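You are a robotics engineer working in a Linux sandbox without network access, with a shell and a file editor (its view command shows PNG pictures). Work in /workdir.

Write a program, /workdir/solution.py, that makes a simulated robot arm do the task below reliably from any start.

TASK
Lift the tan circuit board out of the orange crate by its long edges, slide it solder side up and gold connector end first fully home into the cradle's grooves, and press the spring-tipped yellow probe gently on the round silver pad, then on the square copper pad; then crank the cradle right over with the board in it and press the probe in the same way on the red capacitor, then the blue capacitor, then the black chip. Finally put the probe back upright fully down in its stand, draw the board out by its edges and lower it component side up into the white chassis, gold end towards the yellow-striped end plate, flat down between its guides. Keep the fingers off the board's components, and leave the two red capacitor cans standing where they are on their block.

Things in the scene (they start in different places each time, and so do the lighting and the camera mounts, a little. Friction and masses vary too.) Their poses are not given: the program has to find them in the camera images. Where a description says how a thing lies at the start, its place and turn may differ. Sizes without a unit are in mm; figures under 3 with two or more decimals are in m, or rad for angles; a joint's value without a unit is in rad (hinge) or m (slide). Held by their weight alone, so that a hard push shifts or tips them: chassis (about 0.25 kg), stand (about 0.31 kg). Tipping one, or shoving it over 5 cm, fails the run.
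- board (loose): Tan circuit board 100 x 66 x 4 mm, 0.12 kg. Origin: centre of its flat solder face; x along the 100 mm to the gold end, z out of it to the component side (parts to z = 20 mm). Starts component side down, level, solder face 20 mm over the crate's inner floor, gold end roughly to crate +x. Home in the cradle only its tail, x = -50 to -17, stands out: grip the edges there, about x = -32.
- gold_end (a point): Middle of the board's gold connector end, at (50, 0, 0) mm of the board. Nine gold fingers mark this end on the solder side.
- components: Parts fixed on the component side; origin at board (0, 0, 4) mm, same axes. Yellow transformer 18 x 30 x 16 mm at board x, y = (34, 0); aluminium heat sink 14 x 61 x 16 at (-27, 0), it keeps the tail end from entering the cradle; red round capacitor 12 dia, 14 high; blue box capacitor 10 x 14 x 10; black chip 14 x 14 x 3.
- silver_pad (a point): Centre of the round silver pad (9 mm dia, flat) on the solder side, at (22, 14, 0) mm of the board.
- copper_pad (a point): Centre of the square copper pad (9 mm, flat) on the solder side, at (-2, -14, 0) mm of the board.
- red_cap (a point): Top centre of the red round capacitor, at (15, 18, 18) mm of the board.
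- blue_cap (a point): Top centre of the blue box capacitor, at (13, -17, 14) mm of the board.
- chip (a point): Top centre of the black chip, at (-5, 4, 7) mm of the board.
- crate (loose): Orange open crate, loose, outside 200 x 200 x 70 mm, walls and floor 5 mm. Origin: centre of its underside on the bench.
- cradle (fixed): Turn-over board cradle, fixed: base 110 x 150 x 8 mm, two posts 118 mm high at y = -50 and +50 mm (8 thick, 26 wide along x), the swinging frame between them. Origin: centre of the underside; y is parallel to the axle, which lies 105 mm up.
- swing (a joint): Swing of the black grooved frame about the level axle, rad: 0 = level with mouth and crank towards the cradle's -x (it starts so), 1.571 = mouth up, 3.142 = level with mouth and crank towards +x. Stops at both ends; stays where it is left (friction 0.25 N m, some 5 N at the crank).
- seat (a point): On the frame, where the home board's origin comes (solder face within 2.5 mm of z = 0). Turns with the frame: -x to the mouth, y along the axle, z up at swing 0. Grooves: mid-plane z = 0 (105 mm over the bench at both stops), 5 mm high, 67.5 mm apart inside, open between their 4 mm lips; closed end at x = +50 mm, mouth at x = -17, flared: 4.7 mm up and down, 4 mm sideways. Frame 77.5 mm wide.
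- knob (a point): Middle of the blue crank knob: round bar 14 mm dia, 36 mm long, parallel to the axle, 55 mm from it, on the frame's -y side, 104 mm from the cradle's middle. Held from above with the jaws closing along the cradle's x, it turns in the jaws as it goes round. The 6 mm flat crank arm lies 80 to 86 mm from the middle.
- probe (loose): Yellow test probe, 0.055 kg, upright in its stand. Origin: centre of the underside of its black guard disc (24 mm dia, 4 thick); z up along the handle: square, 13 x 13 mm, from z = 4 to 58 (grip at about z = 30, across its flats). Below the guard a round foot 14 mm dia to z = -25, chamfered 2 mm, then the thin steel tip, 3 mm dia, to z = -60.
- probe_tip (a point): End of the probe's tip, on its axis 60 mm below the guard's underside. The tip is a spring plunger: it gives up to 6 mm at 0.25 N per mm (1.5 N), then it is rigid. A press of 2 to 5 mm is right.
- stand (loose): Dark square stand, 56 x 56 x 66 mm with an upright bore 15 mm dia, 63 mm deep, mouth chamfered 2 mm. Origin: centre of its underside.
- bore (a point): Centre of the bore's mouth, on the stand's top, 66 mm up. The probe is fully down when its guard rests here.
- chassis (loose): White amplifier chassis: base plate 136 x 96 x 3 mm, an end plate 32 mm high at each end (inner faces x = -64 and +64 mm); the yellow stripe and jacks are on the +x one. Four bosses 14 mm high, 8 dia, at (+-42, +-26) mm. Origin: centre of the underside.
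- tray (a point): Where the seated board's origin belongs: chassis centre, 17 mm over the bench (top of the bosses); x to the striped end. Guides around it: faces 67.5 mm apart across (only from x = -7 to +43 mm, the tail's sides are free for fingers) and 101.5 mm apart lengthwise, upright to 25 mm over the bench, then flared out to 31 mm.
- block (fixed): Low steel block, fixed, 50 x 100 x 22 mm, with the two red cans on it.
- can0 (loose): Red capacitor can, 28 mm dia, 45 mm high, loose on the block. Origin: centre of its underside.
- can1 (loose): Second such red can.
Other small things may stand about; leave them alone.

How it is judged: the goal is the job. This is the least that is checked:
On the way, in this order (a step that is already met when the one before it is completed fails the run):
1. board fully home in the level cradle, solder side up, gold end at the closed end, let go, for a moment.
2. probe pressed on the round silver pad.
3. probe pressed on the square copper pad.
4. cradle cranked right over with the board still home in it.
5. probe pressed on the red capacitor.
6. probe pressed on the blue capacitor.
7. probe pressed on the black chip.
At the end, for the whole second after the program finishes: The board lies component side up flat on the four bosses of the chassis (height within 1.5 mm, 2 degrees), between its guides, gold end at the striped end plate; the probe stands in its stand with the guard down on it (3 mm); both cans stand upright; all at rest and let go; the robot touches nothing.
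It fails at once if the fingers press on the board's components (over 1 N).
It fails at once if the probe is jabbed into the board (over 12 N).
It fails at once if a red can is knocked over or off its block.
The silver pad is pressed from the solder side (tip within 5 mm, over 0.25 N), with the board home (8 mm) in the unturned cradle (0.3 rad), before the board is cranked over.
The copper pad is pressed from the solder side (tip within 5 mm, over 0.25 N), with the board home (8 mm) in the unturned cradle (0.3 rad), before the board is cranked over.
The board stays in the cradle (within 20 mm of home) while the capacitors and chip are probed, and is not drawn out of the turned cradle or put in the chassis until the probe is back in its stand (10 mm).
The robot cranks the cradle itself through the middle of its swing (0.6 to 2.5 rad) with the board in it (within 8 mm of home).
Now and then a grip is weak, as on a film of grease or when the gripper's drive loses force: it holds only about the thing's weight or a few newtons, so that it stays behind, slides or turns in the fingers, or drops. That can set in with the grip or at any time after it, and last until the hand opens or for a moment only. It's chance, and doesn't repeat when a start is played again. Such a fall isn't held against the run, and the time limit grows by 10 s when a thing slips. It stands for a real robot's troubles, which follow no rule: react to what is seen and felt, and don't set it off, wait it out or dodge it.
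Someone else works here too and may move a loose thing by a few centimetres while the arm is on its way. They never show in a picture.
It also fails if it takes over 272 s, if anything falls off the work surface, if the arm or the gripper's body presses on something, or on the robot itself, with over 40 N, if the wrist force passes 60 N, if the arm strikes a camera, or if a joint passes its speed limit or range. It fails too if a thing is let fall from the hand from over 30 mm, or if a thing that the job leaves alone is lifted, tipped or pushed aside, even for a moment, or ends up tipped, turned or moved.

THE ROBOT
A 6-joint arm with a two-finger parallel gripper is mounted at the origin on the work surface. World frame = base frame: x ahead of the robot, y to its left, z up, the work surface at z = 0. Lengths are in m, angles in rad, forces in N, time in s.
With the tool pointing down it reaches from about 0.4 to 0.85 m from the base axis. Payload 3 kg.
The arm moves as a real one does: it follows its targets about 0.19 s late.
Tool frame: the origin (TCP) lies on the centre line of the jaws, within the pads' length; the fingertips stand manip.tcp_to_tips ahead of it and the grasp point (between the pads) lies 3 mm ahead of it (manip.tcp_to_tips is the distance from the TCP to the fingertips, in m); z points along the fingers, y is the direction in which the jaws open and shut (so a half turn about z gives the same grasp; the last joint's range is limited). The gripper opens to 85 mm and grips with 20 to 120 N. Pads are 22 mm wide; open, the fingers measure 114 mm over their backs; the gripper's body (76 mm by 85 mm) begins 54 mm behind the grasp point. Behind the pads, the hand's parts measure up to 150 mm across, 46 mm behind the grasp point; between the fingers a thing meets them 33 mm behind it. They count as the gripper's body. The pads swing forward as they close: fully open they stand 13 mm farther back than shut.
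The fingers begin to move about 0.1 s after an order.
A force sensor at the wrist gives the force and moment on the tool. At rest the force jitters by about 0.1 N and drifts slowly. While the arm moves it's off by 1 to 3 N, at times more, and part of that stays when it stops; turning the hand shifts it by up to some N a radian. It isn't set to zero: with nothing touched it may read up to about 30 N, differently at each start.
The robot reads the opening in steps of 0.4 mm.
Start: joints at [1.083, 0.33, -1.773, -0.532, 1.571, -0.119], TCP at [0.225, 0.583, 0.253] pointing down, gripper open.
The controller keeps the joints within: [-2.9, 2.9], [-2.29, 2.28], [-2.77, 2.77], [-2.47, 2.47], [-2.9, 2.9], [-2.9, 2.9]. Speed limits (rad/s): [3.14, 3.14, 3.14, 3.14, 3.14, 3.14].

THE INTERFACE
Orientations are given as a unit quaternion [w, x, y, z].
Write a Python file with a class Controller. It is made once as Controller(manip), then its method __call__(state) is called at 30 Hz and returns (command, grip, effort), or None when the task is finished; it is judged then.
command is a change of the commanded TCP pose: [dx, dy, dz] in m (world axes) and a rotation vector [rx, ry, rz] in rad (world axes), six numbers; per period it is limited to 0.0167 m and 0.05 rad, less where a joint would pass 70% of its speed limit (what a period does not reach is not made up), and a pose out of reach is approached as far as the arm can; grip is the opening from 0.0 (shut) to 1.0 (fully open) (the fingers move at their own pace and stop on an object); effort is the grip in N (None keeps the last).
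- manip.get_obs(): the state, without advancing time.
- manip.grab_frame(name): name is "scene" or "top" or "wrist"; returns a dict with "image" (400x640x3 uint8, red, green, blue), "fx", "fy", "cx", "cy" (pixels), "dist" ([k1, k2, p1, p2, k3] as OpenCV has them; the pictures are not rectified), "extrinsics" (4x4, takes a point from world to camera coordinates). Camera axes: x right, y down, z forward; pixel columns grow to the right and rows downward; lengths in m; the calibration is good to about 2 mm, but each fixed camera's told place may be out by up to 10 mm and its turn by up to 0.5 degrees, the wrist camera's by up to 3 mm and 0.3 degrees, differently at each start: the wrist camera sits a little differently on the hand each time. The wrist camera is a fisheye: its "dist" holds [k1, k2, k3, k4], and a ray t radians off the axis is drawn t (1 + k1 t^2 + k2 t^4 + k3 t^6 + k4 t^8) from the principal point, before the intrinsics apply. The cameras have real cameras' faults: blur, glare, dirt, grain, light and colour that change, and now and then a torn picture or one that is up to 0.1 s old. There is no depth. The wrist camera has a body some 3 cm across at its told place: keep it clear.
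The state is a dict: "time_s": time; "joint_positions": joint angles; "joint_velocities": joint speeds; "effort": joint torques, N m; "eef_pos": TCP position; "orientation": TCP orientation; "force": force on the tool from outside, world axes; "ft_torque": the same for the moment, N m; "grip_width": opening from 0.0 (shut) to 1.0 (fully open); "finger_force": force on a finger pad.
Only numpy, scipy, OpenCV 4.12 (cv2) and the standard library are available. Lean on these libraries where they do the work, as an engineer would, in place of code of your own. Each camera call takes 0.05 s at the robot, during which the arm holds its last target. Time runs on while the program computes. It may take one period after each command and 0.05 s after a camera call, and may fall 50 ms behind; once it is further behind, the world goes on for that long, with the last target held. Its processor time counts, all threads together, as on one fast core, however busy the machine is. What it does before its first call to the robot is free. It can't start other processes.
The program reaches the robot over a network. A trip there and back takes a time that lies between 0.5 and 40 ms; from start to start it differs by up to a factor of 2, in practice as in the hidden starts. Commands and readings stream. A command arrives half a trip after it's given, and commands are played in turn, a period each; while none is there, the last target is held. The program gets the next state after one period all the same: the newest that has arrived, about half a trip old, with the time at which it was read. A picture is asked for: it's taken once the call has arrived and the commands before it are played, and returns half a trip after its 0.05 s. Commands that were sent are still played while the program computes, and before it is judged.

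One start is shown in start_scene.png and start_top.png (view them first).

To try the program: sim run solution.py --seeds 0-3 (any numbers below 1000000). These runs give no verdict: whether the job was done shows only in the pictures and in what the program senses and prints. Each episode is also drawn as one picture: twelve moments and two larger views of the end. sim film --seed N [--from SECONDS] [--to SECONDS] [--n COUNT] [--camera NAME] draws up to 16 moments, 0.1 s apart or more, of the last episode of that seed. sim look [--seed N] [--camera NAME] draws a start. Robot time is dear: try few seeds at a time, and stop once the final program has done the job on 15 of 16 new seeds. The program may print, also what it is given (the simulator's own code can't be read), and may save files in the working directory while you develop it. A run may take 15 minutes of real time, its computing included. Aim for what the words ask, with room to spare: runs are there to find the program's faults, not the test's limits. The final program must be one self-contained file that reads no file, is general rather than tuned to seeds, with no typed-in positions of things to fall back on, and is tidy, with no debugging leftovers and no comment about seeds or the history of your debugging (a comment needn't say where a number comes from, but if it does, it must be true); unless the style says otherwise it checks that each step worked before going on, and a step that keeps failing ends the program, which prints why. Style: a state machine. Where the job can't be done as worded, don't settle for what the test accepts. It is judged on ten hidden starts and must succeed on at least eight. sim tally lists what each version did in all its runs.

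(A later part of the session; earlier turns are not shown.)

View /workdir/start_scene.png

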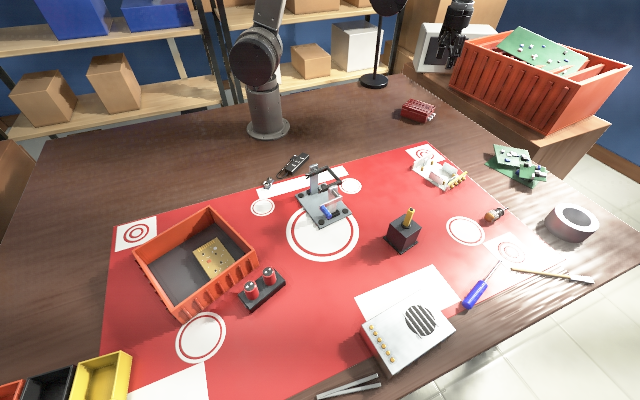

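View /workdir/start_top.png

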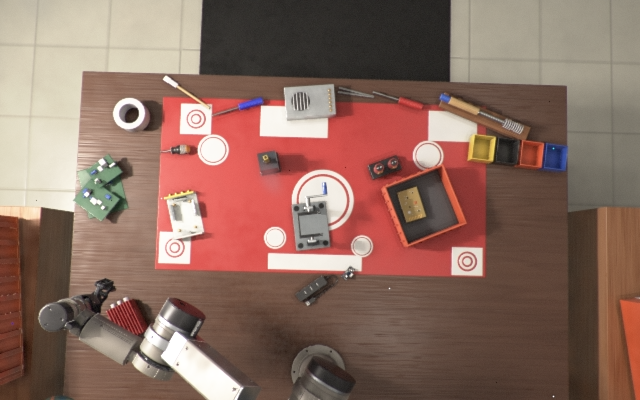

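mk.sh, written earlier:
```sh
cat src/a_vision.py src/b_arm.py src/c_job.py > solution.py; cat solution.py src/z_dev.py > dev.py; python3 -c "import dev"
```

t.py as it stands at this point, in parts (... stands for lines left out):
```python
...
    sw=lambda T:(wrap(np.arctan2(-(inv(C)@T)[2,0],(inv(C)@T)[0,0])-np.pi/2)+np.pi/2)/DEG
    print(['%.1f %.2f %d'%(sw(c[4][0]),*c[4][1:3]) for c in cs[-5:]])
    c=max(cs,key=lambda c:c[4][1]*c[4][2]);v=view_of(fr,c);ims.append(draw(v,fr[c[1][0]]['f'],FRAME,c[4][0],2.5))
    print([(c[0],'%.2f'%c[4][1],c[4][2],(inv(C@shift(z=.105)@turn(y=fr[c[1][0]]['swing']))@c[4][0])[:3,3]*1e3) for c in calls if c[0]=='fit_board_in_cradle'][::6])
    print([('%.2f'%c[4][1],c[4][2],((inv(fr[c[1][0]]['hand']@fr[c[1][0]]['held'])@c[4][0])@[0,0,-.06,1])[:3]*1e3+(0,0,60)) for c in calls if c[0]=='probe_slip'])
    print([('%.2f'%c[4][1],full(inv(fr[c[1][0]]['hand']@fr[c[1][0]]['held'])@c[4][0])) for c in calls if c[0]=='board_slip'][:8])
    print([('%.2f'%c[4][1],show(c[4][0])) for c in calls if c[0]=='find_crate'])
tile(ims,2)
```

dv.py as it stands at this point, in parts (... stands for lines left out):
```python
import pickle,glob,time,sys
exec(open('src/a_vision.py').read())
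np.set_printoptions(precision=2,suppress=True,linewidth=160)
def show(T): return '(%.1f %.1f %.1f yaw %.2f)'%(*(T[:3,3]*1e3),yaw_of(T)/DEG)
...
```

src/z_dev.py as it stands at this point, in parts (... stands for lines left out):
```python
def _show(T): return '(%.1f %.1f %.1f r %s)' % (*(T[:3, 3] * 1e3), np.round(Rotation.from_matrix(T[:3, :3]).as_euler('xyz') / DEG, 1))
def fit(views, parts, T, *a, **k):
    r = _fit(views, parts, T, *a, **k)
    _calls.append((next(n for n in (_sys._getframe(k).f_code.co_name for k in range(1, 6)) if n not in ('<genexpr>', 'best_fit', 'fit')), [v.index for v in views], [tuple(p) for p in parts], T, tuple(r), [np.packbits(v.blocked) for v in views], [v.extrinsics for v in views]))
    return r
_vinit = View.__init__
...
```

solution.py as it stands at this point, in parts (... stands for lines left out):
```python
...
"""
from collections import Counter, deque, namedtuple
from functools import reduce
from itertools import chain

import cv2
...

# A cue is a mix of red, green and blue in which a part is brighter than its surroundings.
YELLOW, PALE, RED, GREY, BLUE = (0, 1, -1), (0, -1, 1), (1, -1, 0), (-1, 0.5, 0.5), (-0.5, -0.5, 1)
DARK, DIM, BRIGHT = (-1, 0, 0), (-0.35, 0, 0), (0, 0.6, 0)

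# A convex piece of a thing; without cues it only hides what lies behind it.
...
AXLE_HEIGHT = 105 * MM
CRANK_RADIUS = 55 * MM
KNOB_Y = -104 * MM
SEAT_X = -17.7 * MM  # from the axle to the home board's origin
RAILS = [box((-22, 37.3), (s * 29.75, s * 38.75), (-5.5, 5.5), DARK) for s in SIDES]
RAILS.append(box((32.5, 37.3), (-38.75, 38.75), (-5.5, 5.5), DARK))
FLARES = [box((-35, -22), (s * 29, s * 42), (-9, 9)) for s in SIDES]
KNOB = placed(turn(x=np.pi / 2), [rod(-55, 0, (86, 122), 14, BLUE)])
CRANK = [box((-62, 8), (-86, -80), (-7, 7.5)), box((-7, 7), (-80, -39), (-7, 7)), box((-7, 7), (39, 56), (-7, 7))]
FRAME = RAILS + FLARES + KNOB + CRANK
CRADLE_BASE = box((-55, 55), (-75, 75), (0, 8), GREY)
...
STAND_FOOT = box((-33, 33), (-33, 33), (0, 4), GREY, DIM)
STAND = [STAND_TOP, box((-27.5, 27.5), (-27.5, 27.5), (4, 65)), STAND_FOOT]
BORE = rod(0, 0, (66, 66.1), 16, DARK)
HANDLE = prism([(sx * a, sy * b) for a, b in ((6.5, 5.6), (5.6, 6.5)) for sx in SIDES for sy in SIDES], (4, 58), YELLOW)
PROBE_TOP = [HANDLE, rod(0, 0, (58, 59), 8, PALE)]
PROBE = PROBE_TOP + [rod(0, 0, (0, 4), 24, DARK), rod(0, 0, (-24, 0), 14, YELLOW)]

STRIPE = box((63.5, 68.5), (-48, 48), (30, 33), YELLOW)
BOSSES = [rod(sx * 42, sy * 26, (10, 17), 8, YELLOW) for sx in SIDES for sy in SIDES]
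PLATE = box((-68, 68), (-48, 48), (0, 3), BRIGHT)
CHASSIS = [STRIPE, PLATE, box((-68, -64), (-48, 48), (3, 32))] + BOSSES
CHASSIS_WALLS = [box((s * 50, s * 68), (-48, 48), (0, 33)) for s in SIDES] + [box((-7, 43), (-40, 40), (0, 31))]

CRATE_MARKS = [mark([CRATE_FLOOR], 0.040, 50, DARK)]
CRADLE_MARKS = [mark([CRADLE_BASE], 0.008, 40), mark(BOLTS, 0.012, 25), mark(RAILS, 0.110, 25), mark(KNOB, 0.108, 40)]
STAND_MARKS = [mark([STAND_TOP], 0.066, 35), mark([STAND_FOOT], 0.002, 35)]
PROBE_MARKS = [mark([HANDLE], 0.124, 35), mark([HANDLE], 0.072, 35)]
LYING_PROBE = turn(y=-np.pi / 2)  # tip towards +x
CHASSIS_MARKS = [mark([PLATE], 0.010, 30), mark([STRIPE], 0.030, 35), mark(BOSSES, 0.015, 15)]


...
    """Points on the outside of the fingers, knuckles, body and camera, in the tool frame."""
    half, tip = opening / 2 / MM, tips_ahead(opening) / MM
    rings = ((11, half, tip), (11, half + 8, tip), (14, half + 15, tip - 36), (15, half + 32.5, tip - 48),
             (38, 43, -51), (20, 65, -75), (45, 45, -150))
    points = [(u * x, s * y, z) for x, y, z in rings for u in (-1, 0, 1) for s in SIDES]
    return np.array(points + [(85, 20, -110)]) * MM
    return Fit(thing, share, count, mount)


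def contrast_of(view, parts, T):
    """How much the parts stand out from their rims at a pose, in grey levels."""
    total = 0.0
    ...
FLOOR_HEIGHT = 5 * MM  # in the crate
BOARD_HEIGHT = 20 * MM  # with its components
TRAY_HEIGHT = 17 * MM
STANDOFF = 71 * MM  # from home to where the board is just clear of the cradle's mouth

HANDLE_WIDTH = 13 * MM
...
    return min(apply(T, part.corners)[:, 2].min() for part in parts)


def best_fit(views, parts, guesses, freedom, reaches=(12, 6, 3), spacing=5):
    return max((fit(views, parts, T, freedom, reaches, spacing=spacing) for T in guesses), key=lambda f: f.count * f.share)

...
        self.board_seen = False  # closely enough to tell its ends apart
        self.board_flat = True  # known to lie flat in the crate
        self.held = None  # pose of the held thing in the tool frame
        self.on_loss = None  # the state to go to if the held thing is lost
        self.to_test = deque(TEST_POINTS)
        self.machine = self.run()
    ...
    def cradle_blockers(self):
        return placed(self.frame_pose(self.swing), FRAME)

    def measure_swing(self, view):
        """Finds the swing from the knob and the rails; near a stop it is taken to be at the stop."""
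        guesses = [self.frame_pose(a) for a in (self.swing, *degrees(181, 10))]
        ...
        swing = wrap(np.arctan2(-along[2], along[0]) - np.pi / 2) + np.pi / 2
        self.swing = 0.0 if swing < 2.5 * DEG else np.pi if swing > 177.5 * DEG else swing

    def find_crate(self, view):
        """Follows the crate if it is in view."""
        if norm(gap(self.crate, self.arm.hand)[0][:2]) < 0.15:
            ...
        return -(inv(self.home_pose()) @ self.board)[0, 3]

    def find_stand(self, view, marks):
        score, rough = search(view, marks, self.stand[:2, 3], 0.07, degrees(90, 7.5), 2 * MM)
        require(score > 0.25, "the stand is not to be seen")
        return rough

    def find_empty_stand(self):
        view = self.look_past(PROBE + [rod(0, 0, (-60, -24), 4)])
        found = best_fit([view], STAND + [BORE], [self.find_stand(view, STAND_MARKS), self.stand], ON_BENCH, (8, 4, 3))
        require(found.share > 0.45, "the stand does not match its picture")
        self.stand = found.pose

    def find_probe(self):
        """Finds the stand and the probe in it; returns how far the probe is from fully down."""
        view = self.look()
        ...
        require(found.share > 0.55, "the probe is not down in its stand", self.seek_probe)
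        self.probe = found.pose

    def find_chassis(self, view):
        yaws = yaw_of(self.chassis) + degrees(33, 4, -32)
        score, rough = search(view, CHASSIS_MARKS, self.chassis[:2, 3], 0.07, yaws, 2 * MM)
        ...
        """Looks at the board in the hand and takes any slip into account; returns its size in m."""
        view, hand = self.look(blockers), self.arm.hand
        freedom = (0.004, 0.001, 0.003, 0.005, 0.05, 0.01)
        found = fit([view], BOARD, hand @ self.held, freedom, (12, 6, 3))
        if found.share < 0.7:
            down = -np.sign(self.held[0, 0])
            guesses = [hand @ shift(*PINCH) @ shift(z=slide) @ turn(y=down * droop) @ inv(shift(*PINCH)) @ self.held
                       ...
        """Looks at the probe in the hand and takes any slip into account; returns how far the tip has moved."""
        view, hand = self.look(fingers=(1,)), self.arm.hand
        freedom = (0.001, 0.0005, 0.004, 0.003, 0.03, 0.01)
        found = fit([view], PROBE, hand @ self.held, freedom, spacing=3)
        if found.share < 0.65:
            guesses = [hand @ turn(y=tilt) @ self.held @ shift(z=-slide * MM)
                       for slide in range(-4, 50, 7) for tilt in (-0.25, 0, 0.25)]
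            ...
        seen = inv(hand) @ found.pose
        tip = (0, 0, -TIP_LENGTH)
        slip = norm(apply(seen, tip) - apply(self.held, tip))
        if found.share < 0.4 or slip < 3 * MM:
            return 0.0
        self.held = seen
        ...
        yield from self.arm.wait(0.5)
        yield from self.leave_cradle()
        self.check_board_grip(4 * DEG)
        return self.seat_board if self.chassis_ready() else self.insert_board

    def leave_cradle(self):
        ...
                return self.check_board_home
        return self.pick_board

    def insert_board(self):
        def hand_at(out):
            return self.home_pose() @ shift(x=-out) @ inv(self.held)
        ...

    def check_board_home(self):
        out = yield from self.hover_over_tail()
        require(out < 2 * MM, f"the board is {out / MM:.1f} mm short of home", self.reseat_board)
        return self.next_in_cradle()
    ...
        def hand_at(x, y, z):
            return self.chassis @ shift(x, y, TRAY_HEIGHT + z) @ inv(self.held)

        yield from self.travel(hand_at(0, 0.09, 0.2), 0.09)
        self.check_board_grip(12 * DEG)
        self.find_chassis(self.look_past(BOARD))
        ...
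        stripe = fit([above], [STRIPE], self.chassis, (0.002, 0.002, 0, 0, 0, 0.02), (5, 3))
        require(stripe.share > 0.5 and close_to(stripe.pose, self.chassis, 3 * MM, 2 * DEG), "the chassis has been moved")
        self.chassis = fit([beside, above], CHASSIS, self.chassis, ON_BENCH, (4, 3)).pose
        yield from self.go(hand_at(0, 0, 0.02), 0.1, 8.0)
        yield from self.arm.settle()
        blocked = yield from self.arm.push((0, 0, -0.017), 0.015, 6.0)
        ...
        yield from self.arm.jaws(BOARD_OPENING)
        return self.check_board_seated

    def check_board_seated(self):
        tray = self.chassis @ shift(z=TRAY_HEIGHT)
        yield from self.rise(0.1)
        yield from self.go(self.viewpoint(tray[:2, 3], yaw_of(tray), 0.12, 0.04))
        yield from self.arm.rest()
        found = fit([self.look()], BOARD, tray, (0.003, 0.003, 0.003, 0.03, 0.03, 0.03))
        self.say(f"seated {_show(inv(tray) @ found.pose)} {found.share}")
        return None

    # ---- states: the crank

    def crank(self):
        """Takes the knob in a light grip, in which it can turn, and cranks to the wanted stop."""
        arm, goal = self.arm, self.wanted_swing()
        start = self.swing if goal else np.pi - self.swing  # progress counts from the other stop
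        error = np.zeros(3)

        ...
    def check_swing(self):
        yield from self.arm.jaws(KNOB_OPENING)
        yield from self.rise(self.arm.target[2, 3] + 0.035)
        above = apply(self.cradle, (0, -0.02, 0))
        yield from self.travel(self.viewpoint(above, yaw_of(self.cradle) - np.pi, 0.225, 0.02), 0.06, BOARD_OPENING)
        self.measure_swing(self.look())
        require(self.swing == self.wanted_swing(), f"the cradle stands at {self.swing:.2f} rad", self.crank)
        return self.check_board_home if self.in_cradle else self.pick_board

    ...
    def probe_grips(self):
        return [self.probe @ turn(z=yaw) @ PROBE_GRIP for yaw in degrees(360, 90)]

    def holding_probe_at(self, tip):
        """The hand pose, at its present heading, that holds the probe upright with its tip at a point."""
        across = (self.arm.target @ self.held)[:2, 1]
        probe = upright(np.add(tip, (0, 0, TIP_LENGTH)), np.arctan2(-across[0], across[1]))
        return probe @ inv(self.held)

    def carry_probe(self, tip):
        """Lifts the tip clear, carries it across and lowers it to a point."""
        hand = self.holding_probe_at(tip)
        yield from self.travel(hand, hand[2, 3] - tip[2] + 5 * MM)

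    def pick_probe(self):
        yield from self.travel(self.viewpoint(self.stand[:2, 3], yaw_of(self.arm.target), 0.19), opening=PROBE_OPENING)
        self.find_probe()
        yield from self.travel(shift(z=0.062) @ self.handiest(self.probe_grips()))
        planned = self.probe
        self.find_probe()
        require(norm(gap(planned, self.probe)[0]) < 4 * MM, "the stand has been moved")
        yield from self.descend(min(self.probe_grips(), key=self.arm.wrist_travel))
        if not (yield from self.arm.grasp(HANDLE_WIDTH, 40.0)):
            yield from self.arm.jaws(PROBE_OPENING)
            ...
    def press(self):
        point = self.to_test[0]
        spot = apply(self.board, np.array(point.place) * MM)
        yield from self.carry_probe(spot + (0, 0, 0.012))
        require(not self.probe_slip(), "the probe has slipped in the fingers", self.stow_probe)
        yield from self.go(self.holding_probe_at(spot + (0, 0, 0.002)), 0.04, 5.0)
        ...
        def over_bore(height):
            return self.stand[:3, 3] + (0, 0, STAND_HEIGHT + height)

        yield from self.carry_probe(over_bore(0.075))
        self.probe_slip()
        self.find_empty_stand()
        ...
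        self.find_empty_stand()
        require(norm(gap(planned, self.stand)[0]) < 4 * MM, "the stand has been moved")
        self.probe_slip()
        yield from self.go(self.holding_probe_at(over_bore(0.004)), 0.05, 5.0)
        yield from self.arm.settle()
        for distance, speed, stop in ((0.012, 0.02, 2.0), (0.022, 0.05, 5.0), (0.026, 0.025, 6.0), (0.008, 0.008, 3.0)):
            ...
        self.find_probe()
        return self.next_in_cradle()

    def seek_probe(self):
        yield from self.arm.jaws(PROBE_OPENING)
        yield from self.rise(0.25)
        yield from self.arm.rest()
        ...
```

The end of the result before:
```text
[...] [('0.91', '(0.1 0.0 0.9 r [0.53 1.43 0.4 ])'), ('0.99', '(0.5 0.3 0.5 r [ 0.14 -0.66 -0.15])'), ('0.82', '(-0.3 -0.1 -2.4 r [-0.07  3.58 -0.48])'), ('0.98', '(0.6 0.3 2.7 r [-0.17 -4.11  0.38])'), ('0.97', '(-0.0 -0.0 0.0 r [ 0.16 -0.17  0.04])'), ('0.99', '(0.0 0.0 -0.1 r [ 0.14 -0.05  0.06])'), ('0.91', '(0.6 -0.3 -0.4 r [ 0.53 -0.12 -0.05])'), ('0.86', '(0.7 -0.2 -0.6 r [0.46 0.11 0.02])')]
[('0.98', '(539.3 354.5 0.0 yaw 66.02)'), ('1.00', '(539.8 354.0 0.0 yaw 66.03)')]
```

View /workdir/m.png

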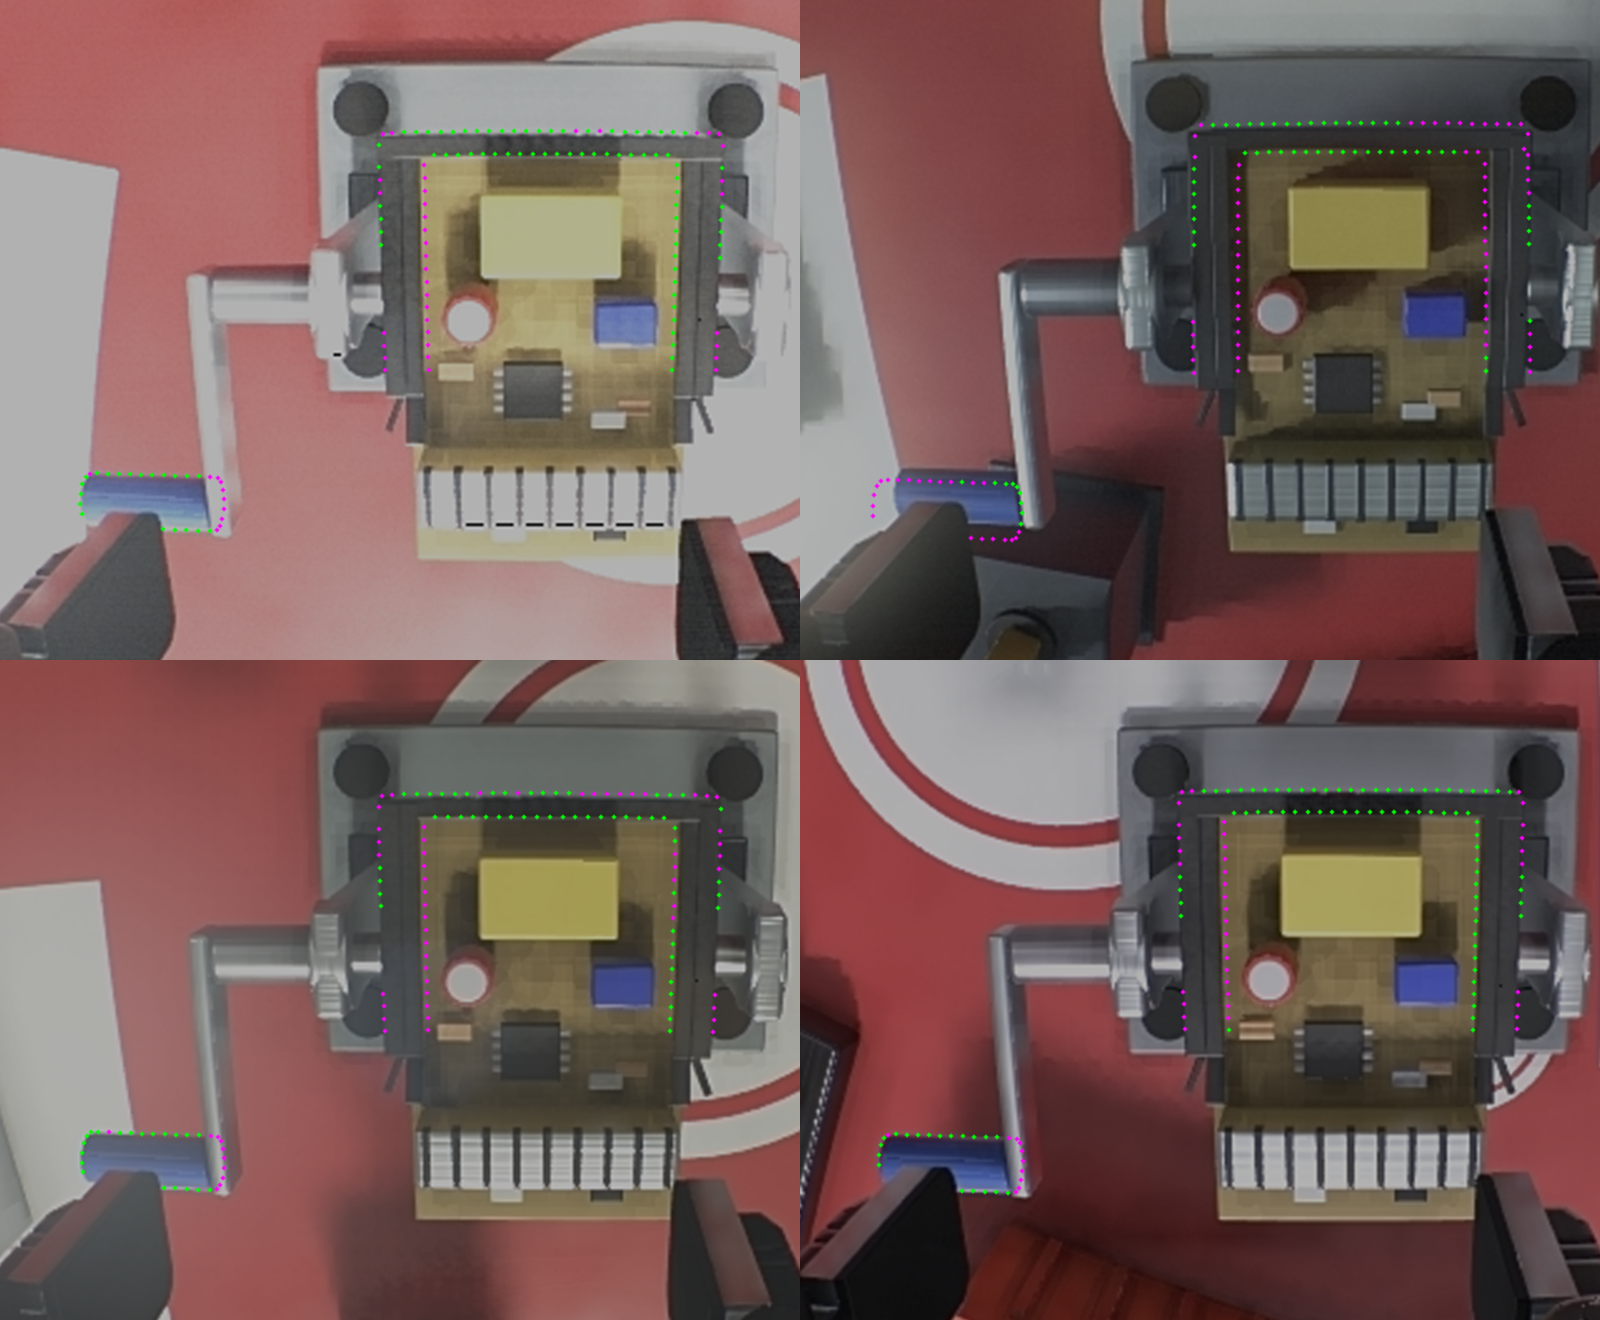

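```bash
cd /workdir; cat > t.py <<'E'
exec(open('dv.py').read())
ims=[]
fr,calls,log,said=load(1353509187)
c=[c for c in calls if c[0]=='board_slip'][2];ims.append(draw(view_of(fr,c),fr[c[1][0]]['f'],BOARD,c[4][0],2))
c=[c for c in calls if c[0]=='probe_slip'][7];ims.append(draw(view_of(fr,c),fr[c[1][0]]['f'],PROBE,c[4][0],3.5))
fr,calls,log,said=load(1353478032)
c=[c for c in calls if c[0]=='probe_slip'][6];ims.append(draw(view_of(fr,c),fr[c[1][0]]['f'],PROBE,c[4][0],3.5))
c=[c for c in calls if c[0]=='probe_slip'][1];ims.append(draw(view_of(fr,c),fr[c[1][0]]['f'],PROBE,c[4][0],3.5))
tile([cv2.convertScaleAbs(i,alpha=1.4) for i in ims],2)
R=[box((-22,36.8),(s*29.75,s*38.75),(-5.5,5.5),DARK) for s in SIDES]+[box((32,36.8),(-38.75,38.75),(-5.5,5.5),DARK)]
for bx in (0,-.6):
  M=placed(shift(x=bx*MM),BOLTS)+POSTS+placed(shift(z=.105),R+FLARES+KNOB+CRANK)
  for run in (1353537514,1353380364,1353478032,1353509187):
    fr,calls,log,said=load(run)
    V=lambda f,m:View(f['f'],m,placed(f['hand'],finger_parts(f['width'])))
    r=fit([V(f,np.eye(4)) for f in fr[1:4]],M,calls[0][3],ON_BENCH,(12,6,3,3),(0.002,)*3+(0.003,)*3);o=[]
    for f in fr:
        F=r.pose@shift(z=.105)@turn(y=f['swing'])
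        if f['who']=='fit_board_in_cradle':
            v=V(f,r.mount);v.block(placed(F,FRAME));o.append((inv(F)@fit([v],BOARD,F@shift(-.018,0,.0015 if f['swing']==0 else .0025)@FLIP,(0.005, 0.001, 0, 0, 0, 0.01)).pose)[0,3]*1e3)
        if f['who']=='crank': o.append((inv(F)@fit([V(f,r.mount)],KNOB,F,(.002,0,0,0,0,0)).pose)[0,3]*1e3)
    print(bx,'%.2f'%r.share,full(inv(calls[0][4][0])@r.pose),full(r.mount),np.array(o))
E
python3 t.py
```

View /workdir/m.png

```text
0 0.98 (0.3 -0.0 0.0 r [ 0.    0.   -0.09]) (0.9 1.5 -0.9 r [ 0.06 -0.04  0.06]) [-17.56  -0.06 -18.39 -18.39]
0 0.91 (0.4 0.0 0.0 r [ 0.    0.   -0.12]) (-2.4 1.2 -1.0 r [ 0.09  0.16 -0.18]) [-17.68   0.91  -0.49 -18.07 -18.06]
0 0.99 (0.2 -0.1 0.0 r [ 0.    0.   -0.09]) (-0.1 2.3 0.4 r [0.2  0.25 0.21]) [-17.48   0.31 -18.36 -18.36]
0 0.96 (0.3 -0.0 0.0 r [ 0.    0.   -0.09]) (-0.2 -0.1 -1.9 r [0.09 0.07 0.04]) [-17.83   0.4  -18.52 -18.55]
-0.6 0.99 (0.4 -0.0 0.0 r [ 0.    0.   -0.15]) (1.3 1.7 -0.7 r [ 0.11 -0.14  0.02]) [-17.64   0.12 -18.2  -18.2 ]
-0.6 0.91 (0.5 0.0 0.0 r [ 0.    0.   -0.16]) (-1.9 1.4 -0.8 r [ 0.14  0.05 -0.18]) [-17.84   1.04  -0.57 -17.94 -17.93]
-0.6 0.97 (0.4 -0.1 0.0 r [ 0.    0.   -0.16]) (0.4 2.2 0.5 r [0.2  0.14 0.2 ]) [-17.73   0.43 -18.22 -18.22]
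-0.6 0.97 (0.5 -0.0 0.0 r [ 0.    0.   -0.14]) (0.2 0.1 -1.7 r [ 0.11 -0.02 -0.01]) [-17.92   0.54 -18.34 -18.37]
```

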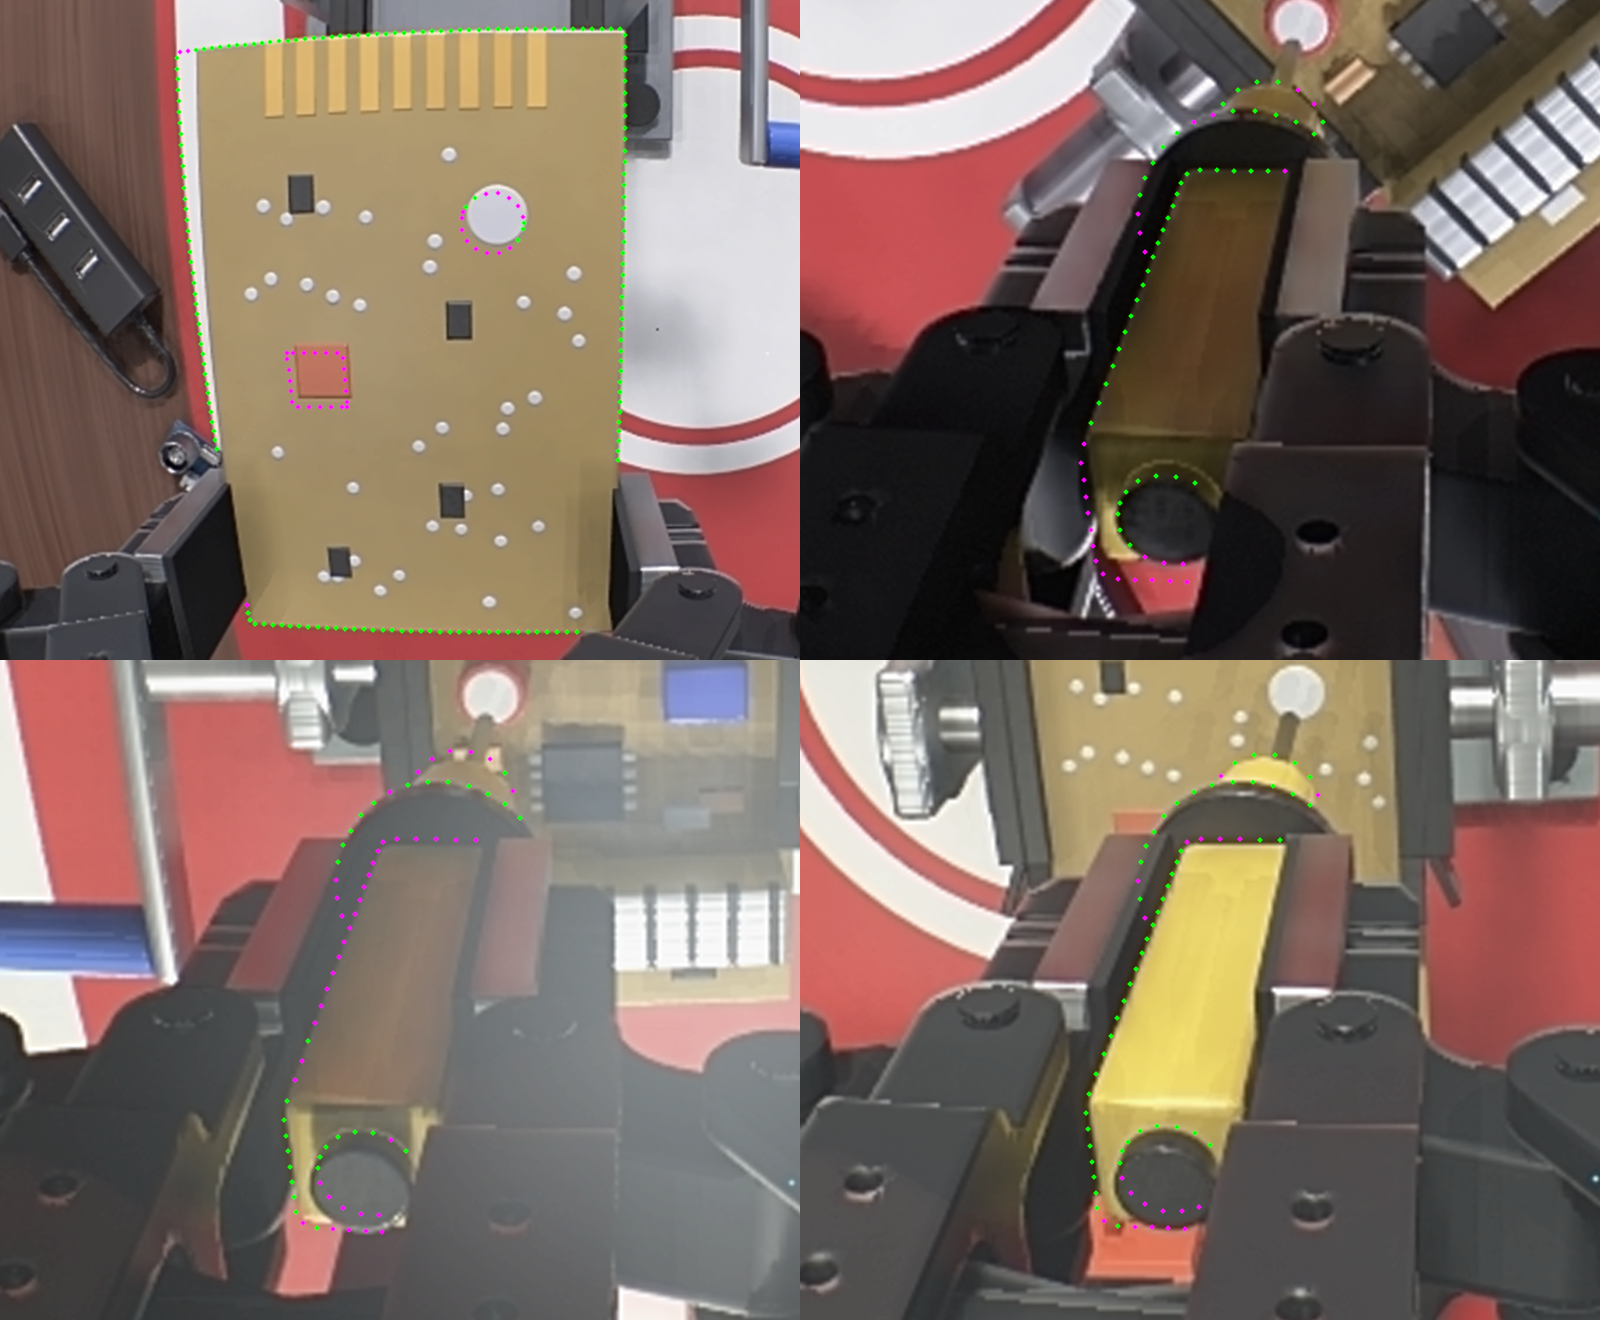

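```bash
cd /workdir; cat > ed.py <<'E'
def sub(s,a,b):
    assert a in s,a
    return s.replace(a,b)
def between(s,a,b,new):
    i=s.index(a);j=s.index(b,i) if b else len(s);return s[:i]+new+s[j:]
E
python3 - <<'E'
from ed import *
s=open('src/a_vision.py').read()
s=sub(s,"-17.7 * MM","-18 * MM").replace("37.3)","36.8)").replace("(32.5, 36.8)","(32, 36.8)")
s=sub(s,"(-86, -80), (-7, 7.5))","(-86, -80), (-7.6, 7.6))")
s=sub(s,"DARK, DIM, BRIGHT = (-1, 0, 0), (-0.35, 0, 0), (0, 0.6, 0)","DARK, DIM, BRIGHT, WARM = (-1, 0, 0), (-0.35, 0, 0), (0, 0.6, 0), (0.7, 0, -0.7)")
s=between(s,"HANDLE = prism","STRIPE =",'''HANDLE = prism([(sx * a, sy * b) for a, b in ((6.5, 5.6), (5.6, 6.5)) for sx in SIDES for sy in SIDES],
               (4, 58), YELLOW, WARM)
GUARD = rod(0, 0, (0, 4), 24, DARK)
FOOT = rod(0, 0, (-24, 0), 14, YELLOW)
PROBE_TOP = [HANDLE, rod(0, 0, (58, 60), 8.3, PALE)]
PROBE = PROBE_TOP + [GUARD, FOOT]
LYING = turn(y=-np.pi / 2)  # the probe on its side, tip towards +x

''')
s=sub(s,"LYING_PROBE = turn(y=-np.pi / 2)  # tip towards +x\n","")
s=sub(s,"mark([HANDLE], 0.124, 35), mark([HANDLE], 0.072, 35)","mark([HANDLE], 0.124, 35, YELLOW), mark([HANDLE], 0.072, 35, YELLOW)")
s=sub(s,"(45, 45, -150))","(45, 45, -150), (55, 55, -230))")
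open('src/a_vision.py','w').write(s)
s=open('src/c_job.py').read()
s=sub(s,"STANDOFF = 71","STANDOFF = 70")
s=between(s,"    def measure_swing(","    def find_crate",'''    def measure_swing(self):
        """Finds the swing from the knob; near a stop it is taken to be at the stop."""
        guesses = [self.frame_pose(swing) for swing in degrees(181, 10)]
        found = best_fit([self.look()], KNOB + CRANK, guesses, (0, 0, 0, 0, 0.1, 0), (8, 4, 3), 3)
        require(found.share > 0.4, "the crank's knob is not to be seen")
        along = (inv(self.cradle) @ found.pose)[:3, 0]
        swing = wrap(np.arctan2(-along[2], along[0]) - np.pi / 2) + np.pi / 2
        self.swing = 0.0 if swing < 2.5 * DEG else np.pi if swing > 177.5 * DEG else swing

''')
s=sub(s,'''        above = apply(self.cradle, (0, -0.02, 0))
        yield from self.travel(self.viewpoint(above, yaw_of(self.cradle) - np.pi, 0.225, 0.02), 0.06, BOARD_OPENING)
        self.measure_swing(self.look())
''','''        aslant = apply(self.cradle, (-0.05 if self.wanted_swing() else 0.05, -0.05, 0))
        yield from self.travel(self.viewpoint(aslant, yaw_of(self.cradle) - np.pi / 2, 0.215, 0.0), 0.07, BOARD_OPENING)
        self.measure_swing()
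''')
s=sub(s,'''        found = fit([view], BOARD, hand @ self.held, freedom, (12, 6, 3))
''','''        found = best_of(fit([view], BOARD, hand @ self.held, freedom, reaches) for reaches in ((3, 3), (12, 6, 3)))
''')
s=between(s,"def best_fit","class Controller","")
s=sub(s,'''        found = fit([view], PROBE, hand @ self.held, freedom, spacing=3)
        if found.share < 0.65:''','''        unmoved = fit([view], PROBE, hand @ self.held, np.multiply(freedom, 0.1), (3,), spacing=3)
        found = fit([view], PROBE, hand @ self.held, freedom, spacing=3)
        if found.share < 0.6:''')
s=sub(s,"if found.share < 0.4 or slip < 3 * MM:","if found.share < max(0.4, unmoved.share + 0.12) or slip < 3 * MM:")
s=between(s,"        yield from self.travel(hand_at(0, 0.09, 0.2), 0.09)","        yield from self.go(hand_at(0, 0, 0.02)",'''        yield from self.travel(hand_at(0.025, 0.1, 0.2), 0.09)
        self.check_board_grip(12 * DEG)
        self.find_chassis(self.look_past(BOARD))
        yield from self.go(hand_at(0.015, 0.08, 0.135))
        yield from self.arm.rest()
        beside = self.look_past(BOARD)
        self.find_chassis(beside)
        yield from self.go(hand_at(-0.018, 0, 0.13))
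        yield from self.go(hand_at(-0.018, 0, 0.035), 0.2, 8.0)
        yield from self.arm.rest()
        self.check_board_grip(12 * DEG)
        above = self.look_past(BOARD)
        bosses = fit([above], BOSSES, self.chassis, (0.002, 0.002, 0, 0, 0, 0.01), (5, 3), spacing=3)
        require(bosses.share > 0.3 and close_to(bosses.pose, self.chassis, 3 * MM, 2 * DEG), "the chassis has been moved")
        self.chassis = fit([beside, above], CHASSIS, self.chassis, ON_BENCH, (4, 3)).pose
''')
s=between(s,"    def check_board_seated(","    # ---- states: the crank",'''    def check_board_seated(self):
        yield from self.rise(0.15)
        yield from self.go(self.viewpoint(self.chassis[:2, 3], yaw_of(self.chassis), 0.15, 0.02))
        yield from self.arm.rest()
        view = self.look()
        found = fit([view], BOARD, self.chassis @ shift(z=TRAY_HEIGHT), (0.003, 0.003, 0.003, 0.03, 0.03, 0.03))
        self.board, self.board_flat = found.pose, False
        require(found.share > 0.45, "the board is not to be seen in the chassis", self.pick_board)
        view.block(placed(self.board, [SLAB]))
        self.chassis = fit([view], CHASSIS, self.chassis, ON_BENCH).pose
        require(close_to(self.board, self.chassis @ shift(z=TRAY_HEIGHT), 3.5 * MM, 2.5 * DEG),
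                "the board does not lie flat between the guides", self.pick_board)
        return None

''')
s=between(s,"    def seek_probe(self):\n        yield from self.arm.jaws(PROBE",None,'''    def seek_probe(self):
        """Looks for a probe that has fallen: in its stand, around where it was lost, and round the cradle and stand."""
        lost = self.arm.hand[:2, 3]
        yield from self.arm.jaws(PROBE_OPENING)
        yield from self.travel(self.viewpoint(self.stand[:2, 3], 0.0, 0.19), 0.07)
        if self.fit_probe_in_stand().share > 0.55:
            return self.next_in_cradle()
        self.find_empty_stand(self.look())
        for spot, yaw in product((lost, self.cradle[:2, 3], self.stand[:2, 3]), (1.4, -1.4)):
            yield from self.travel(self.viewpoint(spot, np.arctan2(spot[1], spot[0]) + yaw, 0.26))
            if self.spot_lying_probe(spot, 0.2):
                return self.recover_probe
        raise Setback("the probe is nowhere to be seen")

    def recover_probe(self):
        """Takes a lying probe with the hand aslant, so that it can be turned upright."""
        views = []
        for aside in (0.06, -0.06):
            hand = self.viewpoint(self.probe[:2, 3], self.arm.heading(self.arm.target), 0.17 + 0.4 * self.probe[2, 3])
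            yield from self.travel(hand @ shift(y=aside))
            views.append(self.look())
        require(self.spot_lying_probe(self.probe[:2, 3], 0.09), "the probe is not where it seemed to lie", self.seek_probe)
        sight = self.probe[:3, 3] - inv(views[-1].extrinsics)[:3, 3]
        guesses = [shift(*(sight * (height * MM - self.probe[2, 3]) / sight[2])) @ self.probe for height in range(8, 136, 7)]
        found = best_fit(views, PROBE, guesses, (0.005, 0.005, 0.005, 0.2, 0.2, 0.1), spacing=4)
        require(found.share > 0.4, "the lying probe does not match its pictures", self.seek_probe)
        axis = found.pose[:3, 2]
        along = upright(found.pose[:3, 3], np.arctan2(-axis[1], -axis[0]))
        self.probe = along @ turn(y=np.arcsin(axis[2])) @ LYING
        grips = [self.slanted_grip(along, slant, half) for slant in degrees(9, -12, 45) for half in (0, np.pi)]
        rooms = [min(self.room_for(T, 0.026), self.room_for(shift(z=0.12) @ T, 0.026), 0.0) for T in grips]
        require(max(rooms) > -6 * MM, "there is no room for the fingers at the probe", self.seek_probe)
        grip = grips[int(np.argmax(rooms))]
        yield from self.travel(shift(z=0.03) @ grip, 0.05, 0.026)
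        yield from self.descend(grip)
        if not (yield from self.arm.grasp(HANDLE_WIDTH, 60.0)):
            raise Setback("the fingers missed the probe", self.seek_probe)
        self.held, self.on_loss = inv(grip) @ self.probe, self.seek_probe
        return self.stow_probe

    def slanted_grip(self, along, slant, half):
        """A grip on the lying probe's handle, the fingers slanting towards its tip and their corners just off the floor."""
        middle = apply(self.probe, (0, 0, 33 * MM))
        floor = max(0.0, min(middle[2] - 9 * MM, lowest_point(self.probe, PROBE)))
        hand = downward((*middle[:2], floor + 1.2 * MM), yaw_of(along)) @ turn(y=slant)
        return hand @ shift(11 * MM, 0, -tips_ahead(0)) @ turn(z=half)
''')
s=between(s,"    def seek_probe(self):\n        return (yield","    def insert_board","") if "    def seek_probe(self):\n        return (yield" in s else s
s=between(s,"    def find_empty_stand(","    def find_chassis",'''    def find_empty_stand(self, view):
        found = best_fit([view], STAND + [BORE], [self.find_stand(view, STAND_MARKS), self.stand], ON_BENCH, (8, 4, 3))
        require(found.share > 0.45, "the stand does not match its picture")
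        self.stand = found.pose

    def fit_probe_in_stand(self):
        """Finds the stand and fits the probe, fully down in it."""
        view = self.look()
        rough = self.find_stand(view, STAND_MARKS + PROBE_MARKS)
        stand = fit([view], STAND + placed(shift(z=STAND_HEIGHT), [rod(0, 0, (0, 58), 20)]), rough, ON_BENCH)
        if stand.share > 0.45:
            self.stand = stand.pose
        guesses = [self.stand @ shift(z=STAND_HEIGHT) @ turn(z=yaw) for yaw in degrees(90, 22.5)]
        return best_fit([view], PROBE_TOP, guesses, (0.001, 0.001, 0, 0, 0, 0.5), (6, 3, 2), 3)

    def find_probe(self):
        found = self.fit_probe_in_stand()
        require(found.share > 0.55, "the probe is not down in its stand", self.seek_probe)
        self.probe = found.pose

    def spot_lying_probe(self, centre, span):
        """Whether the probe is seen lying on the bench or on the cradle's frame; if so, its rough pose is kept."""
        view, results = self.look(), []
        for height in (0.014, 0.118):
            marks = [mark(placed(LYING, [part]), height, 30, part.cues[0]) for part in (HANDLE, GUARD, FOOT)]
            score, T = search(view, marks, centre, span, degrees(360, 10), 2 * MM)
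            results.append((score, shift(z=height) @ T @ LYING))
        score, rough = max(results, key=lambda result: result[0])
        if score > 0.45:
            self.probe = rough
        return score > 0.45

''')
s=sub(s,'''        score, rough = search(view, marks, self.stand[:2, 3], 0.07, degrees(90, 7.5), 2 * MM)
        require(score > 0.25, "the stand is not to be seen")
        return rough
''','''        return search(view, marks, self.stand[:2, 3], 0.07, degrees(90, 7.5), 2 * MM)[1]
''')
s=between(s,"    def holding_probe_at(","    def pick_probe",'''    def holding_probe_at(self, tip):
        """The hand pose that holds the probe upright with its tip at a point."""
        return upright(np.add(tip, (0, 0, TIP_LENGTH)), self.probe_yaw) @ inv(self.held)

    def carry_probe(self, tip):
        """Lifts the tip clear, carries it across and lowers it to a point."""
        yield from self.travel(self.holding_probe_at(tip), norm(apply(self.held, (0, 0, -TIP_LENGTH))) + 5 * MM)

    def choose_probe_yaw(self, tips):
        """Turns the held probe as little as is needed for the arm to bring its tip to all the points."""
        across = (self.arm.target @ self.held)[:2, 1]
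        for change in sorted(degrees(181, 20, -160), key=abs):
            self.probe_yaw = np.arctan2(-across[0], across[1]) + change
            hands = [self.holding_probe_at(tip) for tip in tips]
            if all(self.room_for(T, HANDLE_WIDTH) > -8 * MM and abs(self.arm.wrist_angle(T)) < 2.6 for T in hands):
                return
        raise Setback("the arm cannot bring the probe there")

''')
s=sub(s,"        yield from self.carry_probe(spot + (0, 0, 0.012))","        self.choose_probe_yaw([spot])\n        yield from self.carry_probe(spot + (0, 0, 0.012))")
s=between(s,"        yield from self.carry_probe(over_bore(0.075))","        yield from self.go(self.holding_probe_at(over_bore(0.004))",'''        def follow_stand():
            """With the hand aslant the camera looks past the stand, which was found before."""
            if self.held[2, 2] < -0.95:
                self.find_empty_stand(self.look_past(PROBE + [rod(0, 0, (-60, -24), 4)]))

        self.choose_probe_yaw([over_bore(0.075), over_bore(-TIP_LENGTH)])
        yield from self.carry_probe(over_bore(0.075))
        self.probe_slip()
        follow_stand()
        yield from self.carry_probe(over_bore(0.012))
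        planned = self.stand
        self.probe_slip()
        follow_stand()
        require(norm(gap(planned, self.stand)[0]) < 4 * MM, "the stand has been moved")
''')
s=sub(s,"        self.on_loss = None ","        self.probe_yaw = 0.0  # at which the held probe is carried\n        self.on_loss = None ")
open('src/c_job.py','w').write(s)
s=open('src/a_vision.py').read()
s=sub(s,"def contrast_of(",'''def best_of(fits):
    return max(fits, key=lambda found: found.count * found.share)


def best_fit(views, parts, guesses, freedom, reaches=(12, 6, 3), spacing=5):
    return best_of(fit(views, parts, T, freedom, reaches, spacing=spacing) for T in guesses)


def contrast_of(''').replace("import chain","import chain, product")
open('src/a_vision.py','w').write(s)
s=open('src/z_dev.py').read()
s=sub(s,"for k in range(1, 6)) if n not in ('<genexpr>',","for k in range(1, 7)) if n not in ('<genexpr>', 'best_of',")
open('src/z_dev.py','w').write(s)
E
sh mk.sh; grep -c "def seek_probe" solution.py; cat > t.py <<'E'
exec(open('dv.py').read())
for run in (1353537514,1353380364,1353478032,1353509187):
    fr,calls,log,said=load(run);o=[];o2=[];o3=[]
    for f in fr:
        if f['who']=='probe_slip':
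            v=View(f['f'],f['mount'],placed(f['hand'],finger_parts(f['width'],(1,))));fd=(0.001, 0.0005, 0.004, 0.003, 0.03, 0.01);T=f['hand']@f['held']
            u=fit([v],PROBE,T,np.multiply(fd,.1),(3,),spacing=3);r=fit([v],PROBE,T,fd,spacing=3);d=apply(inv(T)@r.pose,(0,0,-.06))*1e3+(0,0,60)
            o.append('%.2f/%.2f(%.1f %.1f)'%(u.share,r.share,d[0],d[2]))
    for c in calls:
        if c[0]=='find_probe' and np.allclose(c[3][:2,:2],calls[0][3][:2,:2],9) and c[1] not in o3:
            o3.append(c[1]);v=view_of(fr,c);r=best_fit([v],PROBE_TOP,[c[3]@turn(z=a*DEG) for a in (0,22,45,67)],(.001,.001,0,0,0,.5),(6,3,2),3);o2.append('%.2f'%r.share)
        if c[0]=='seat_board':
            r=fit([view_of(fr,c)],BOSSES,c[3],(0.002, 0.002, 0, 0, 0, 0.01), (5, 3), spacing=3);o2.append('B%.2f %.1f'%(r.share,norm(gap(r.pose,c[3])[0])*1e3))
    print(*o);print(*o2)
E
python3 t.py; time sim run dev.py --seeds 4-7
```

```text
1
0.78/0.79(0.1 0.0) 0.80/0.81(-0.0 0.2) 0.80/0.79(-0.1 0.2) 0.84/0.84(-0.1 -0.1) 0.79/0.83(-0.0 -0.0) 0.81/0.79(1.4 0.6) 0.78/0.81(1.0 0.6) 0.74/0.78(0.6 -0.6) 0.74/0.75(0.7 0.2) 0.79/0.78(0.6 0.4) 0.79/0.78(-1.5 -0.8)
0.28 0.14 0.18 0.30 0.12 0.11 B0.79 1.1 B0.79 1.1 B0.79 1.2 B0.79 1.2 B0.79 1.2 B0.79 1.3
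0.75/0.81(0.1 -0.1) 0.79/0.76(-0.0 0.6) 0.78/0.75(-0.9 1.6) 0.72/0.74(-0.6 1.9) 0.76/0.79(-0.3 -0.8) 0.73/0.73(0.1 1.7) 0.74/0.74(-0.1 0.5) 0.68/0.68(0.1 -0.0) 0.70/0.70(0.3 0.1) 0.65/0.66(0.1 1.8) 0.77/0.77(0.1 2.2)
0.19 0.03 0.05 0.21 0.07 0.04 B0.89 0.5 B0.87 0.5 B0.89 0.5 B0.89 0.6 B0.87 0.5 B0.87 0.6
0.81/0.82(-1.3 0.3) 0.79/0.85(-1.1 1.8) 0.82/0.81(-0.9 0.0) 0.83/0.84(-0.8 -0.2) 0.81/0.80(-1.1 -0.8) 0.77/0.80(-0.2 1.4) 0.70/0.68(0.5 -1.3) 0.80/0.81(-0.0 -1.2) 0.81/0.82(0.1 -0.4) 0.82/0.81(0.0 0.2) 0.79/0.81(-0.1 -0.1)
0.92 0.78 0.89 0.95 0.95 0.93 B0.90 0.8 B0.90 0.8 B0.90 0.8 B0.90 0.8 B0.90 0.8 B0.90 0.8
0.71/0.69(0.2 0.7) 0.70/0.76(0.1 0.4) 0.77/0.75(0.3 -0.3) 0.81/0.76(0.4 0.5) 0.74/0.75(0.2 0.6) 0.69/0.72(-1.0 1.1) 0.70/0.68(-1.9 -1.2) 0.61/0.73(1.9 -0.3) 0.64/0.67(-1.2 -1.0) 0.77/0.77(-1.3 0.7) 0.74/0.73(-1.5 0.2)
0.18 0.08 0.05 0.19 0.03 0.02 B0.88 0.5 B0.88 0.6 B0.88 0.5 B0.91 0.5 B0.91 0.6 B0.88 0.5
seed 4: ran (125.25 s, 1.34 s of it while the program computed)
  peaks (forces smoothed over 0.04 s; joint_speed as a share of its limit): {'wrist_N': 37.63, 'joint_speed': 0.47}
  printed:
       0.0 s  survey
    data/run_1854364498
       0.2 s  calibrate
      10.7 s  pick_board
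      21.0 s  insert_board
      30.9 s  check_board_home
      32.0 s  pick_probe
      38.1 s  press
      43.6 s  pressed the silver pad by 3.2 mm
      43.6 s  press
      48.9 s  pressed the copper pad by 3.3 mm
      48.9 s  stow_probe
      57.4 s  check_probe_stowed
      58.6 s  crank
      70.0 s  check_swing
      72.6 s  check_board_home
      75.3 s  pick_probe
      81.3 s  press
      87.7 s  pressed the red capacitor by 3.6 mm
      87.7 s  press
      91.9 s  pressed the blue capacitor by 3.0 mm
      91.9 s  press
      96.1 s  pressed the black chip by 2.4 mm
      96.1 s  stow_probe
     104.4 s  check_probe_stowed
     105.6 s  draw_board
     112.0 s  seat_board
     122.2 s  check_board_seated
     123.9 s  done
seed 5: ran (155.47 s, 1.89 s of it while the program computed)
  peaks (forces smoothed over 0.04 s; joint_speed as a share of its limit): {'wrist_N': 18.87, 'joint_speed': 0.57}
  printed:
       0.0 s  survey
    data/run_1854406050
       0.2 s  calibrate
      11.1 s  pick_board
      18.2 s  pick_board: the board is not held by its tail
      18.2 s  set_board_down
      20.4 s  pick_board
      29.0 s  pick_board: the thing slipped out of the fingers
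      29.0 s  seek_board
      33.1 s  pick_board
      43.1 s  pick_board: the board has slipped in the fingers
      43.1 s  set_board_down
      45.0 s  pick_board
      50.9 s  insert_board
      60.3 s  check_board_home
      61.4 s  pick_probe
      67.1 s  press
      73.2 s  pressed the silver pad by 4.4 mm
      73.2 s  press
      77.6 s  pressed the copper pad by 3.4 mm
      77.6 s  stow_probe
      86.5 s  check_probe_stowed
      88.0 s  crank
     100.2 s  check_swing
     102.8 s  check_board_home
     105.4 s  pick_probe
     111.1 s  press
     117.7 s  pressed the red capacitor by 3.7 mm
     117.7 s  press
     122.0 s  pressed the blue capacitor by 3.6 mm
     122.0 s  press
     127.4 s  pressed the black chip by 3.5 mm
     127.4 s  stow_probe
     135.6 s  check_probe_stowed
     136.8 s  draw_board
     142.8 s  seat_board
     152.6 s  check_board_seated
     154.1 s  done
seed 6: stopped at 18.78 s: the force at the wrist passed 60 N (18.78 s, 0.75 s of it while the program computed)
  peaks (forces smoothed over 0.04 s; joint_speed as a share of its limit): {'wrist_N': 60.68, 'joint_speed': 0.44}
  printed:
       0.0 s  survey
    data/run_1853809569
       0.2 s  calibrate
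      10.7 s  pick_board
seed 7: ran (126.97 s, 1.32 s of it while the program computed)
  peaks (forces smoothed over 0.04 s; joint_speed as a share of its limit): {'wrist_N': 18.53, 'joint_speed': 0.58}
  printed:
       0.0 s  survey
    data/run_1853722438
       0.2 s  calibrate
      10.6 s  pick_board
      17.1 s  insert_board
      26.7 s  check_board_home
      27.8 s  pick_probe
      34.5 s  press
      40.5 s  pressed the silver pad by 3.4 mm
      40.5 s  press
      45.0 s  pressed the copper pad by 3.5 mm
      45.0 s  stow_probe
      54.7 s  check_probe_stowed
      56.2 s  crank
      68.5 s  check_swing
      71.2 s  check_board_home
      73.8 s  pick_probe
      80.6 s  press
      86.7 s  pressed the red capacitor by 2.5 mm
      86.7 s  press
      91.3 s  pressed the blue capacitor by 3.2 mm
      91.3 s  press
      95.5 s  pressed the black chip by 2.5 mm
      95.5 s  stow_probe
     105.1 s  check_probe_stowed
     106.3 s  draw_board
     113.2 s  seat_board
     123.9 s  check_board_seated
     125.6 s  done
seed 4 drawn, picture: /workdir/pics/film_29_4.png
seed 5 drawn, picture: /workdir/pics/film_29_5.png
seed 6 drawn, picture: /workdir/pics/film_29_6.png
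seed 7 drawn, picture: /workdir/pics/film_29_7.png
4 run

real	5m44.459s
user	0m0.031s
sys	0m0.008s
```

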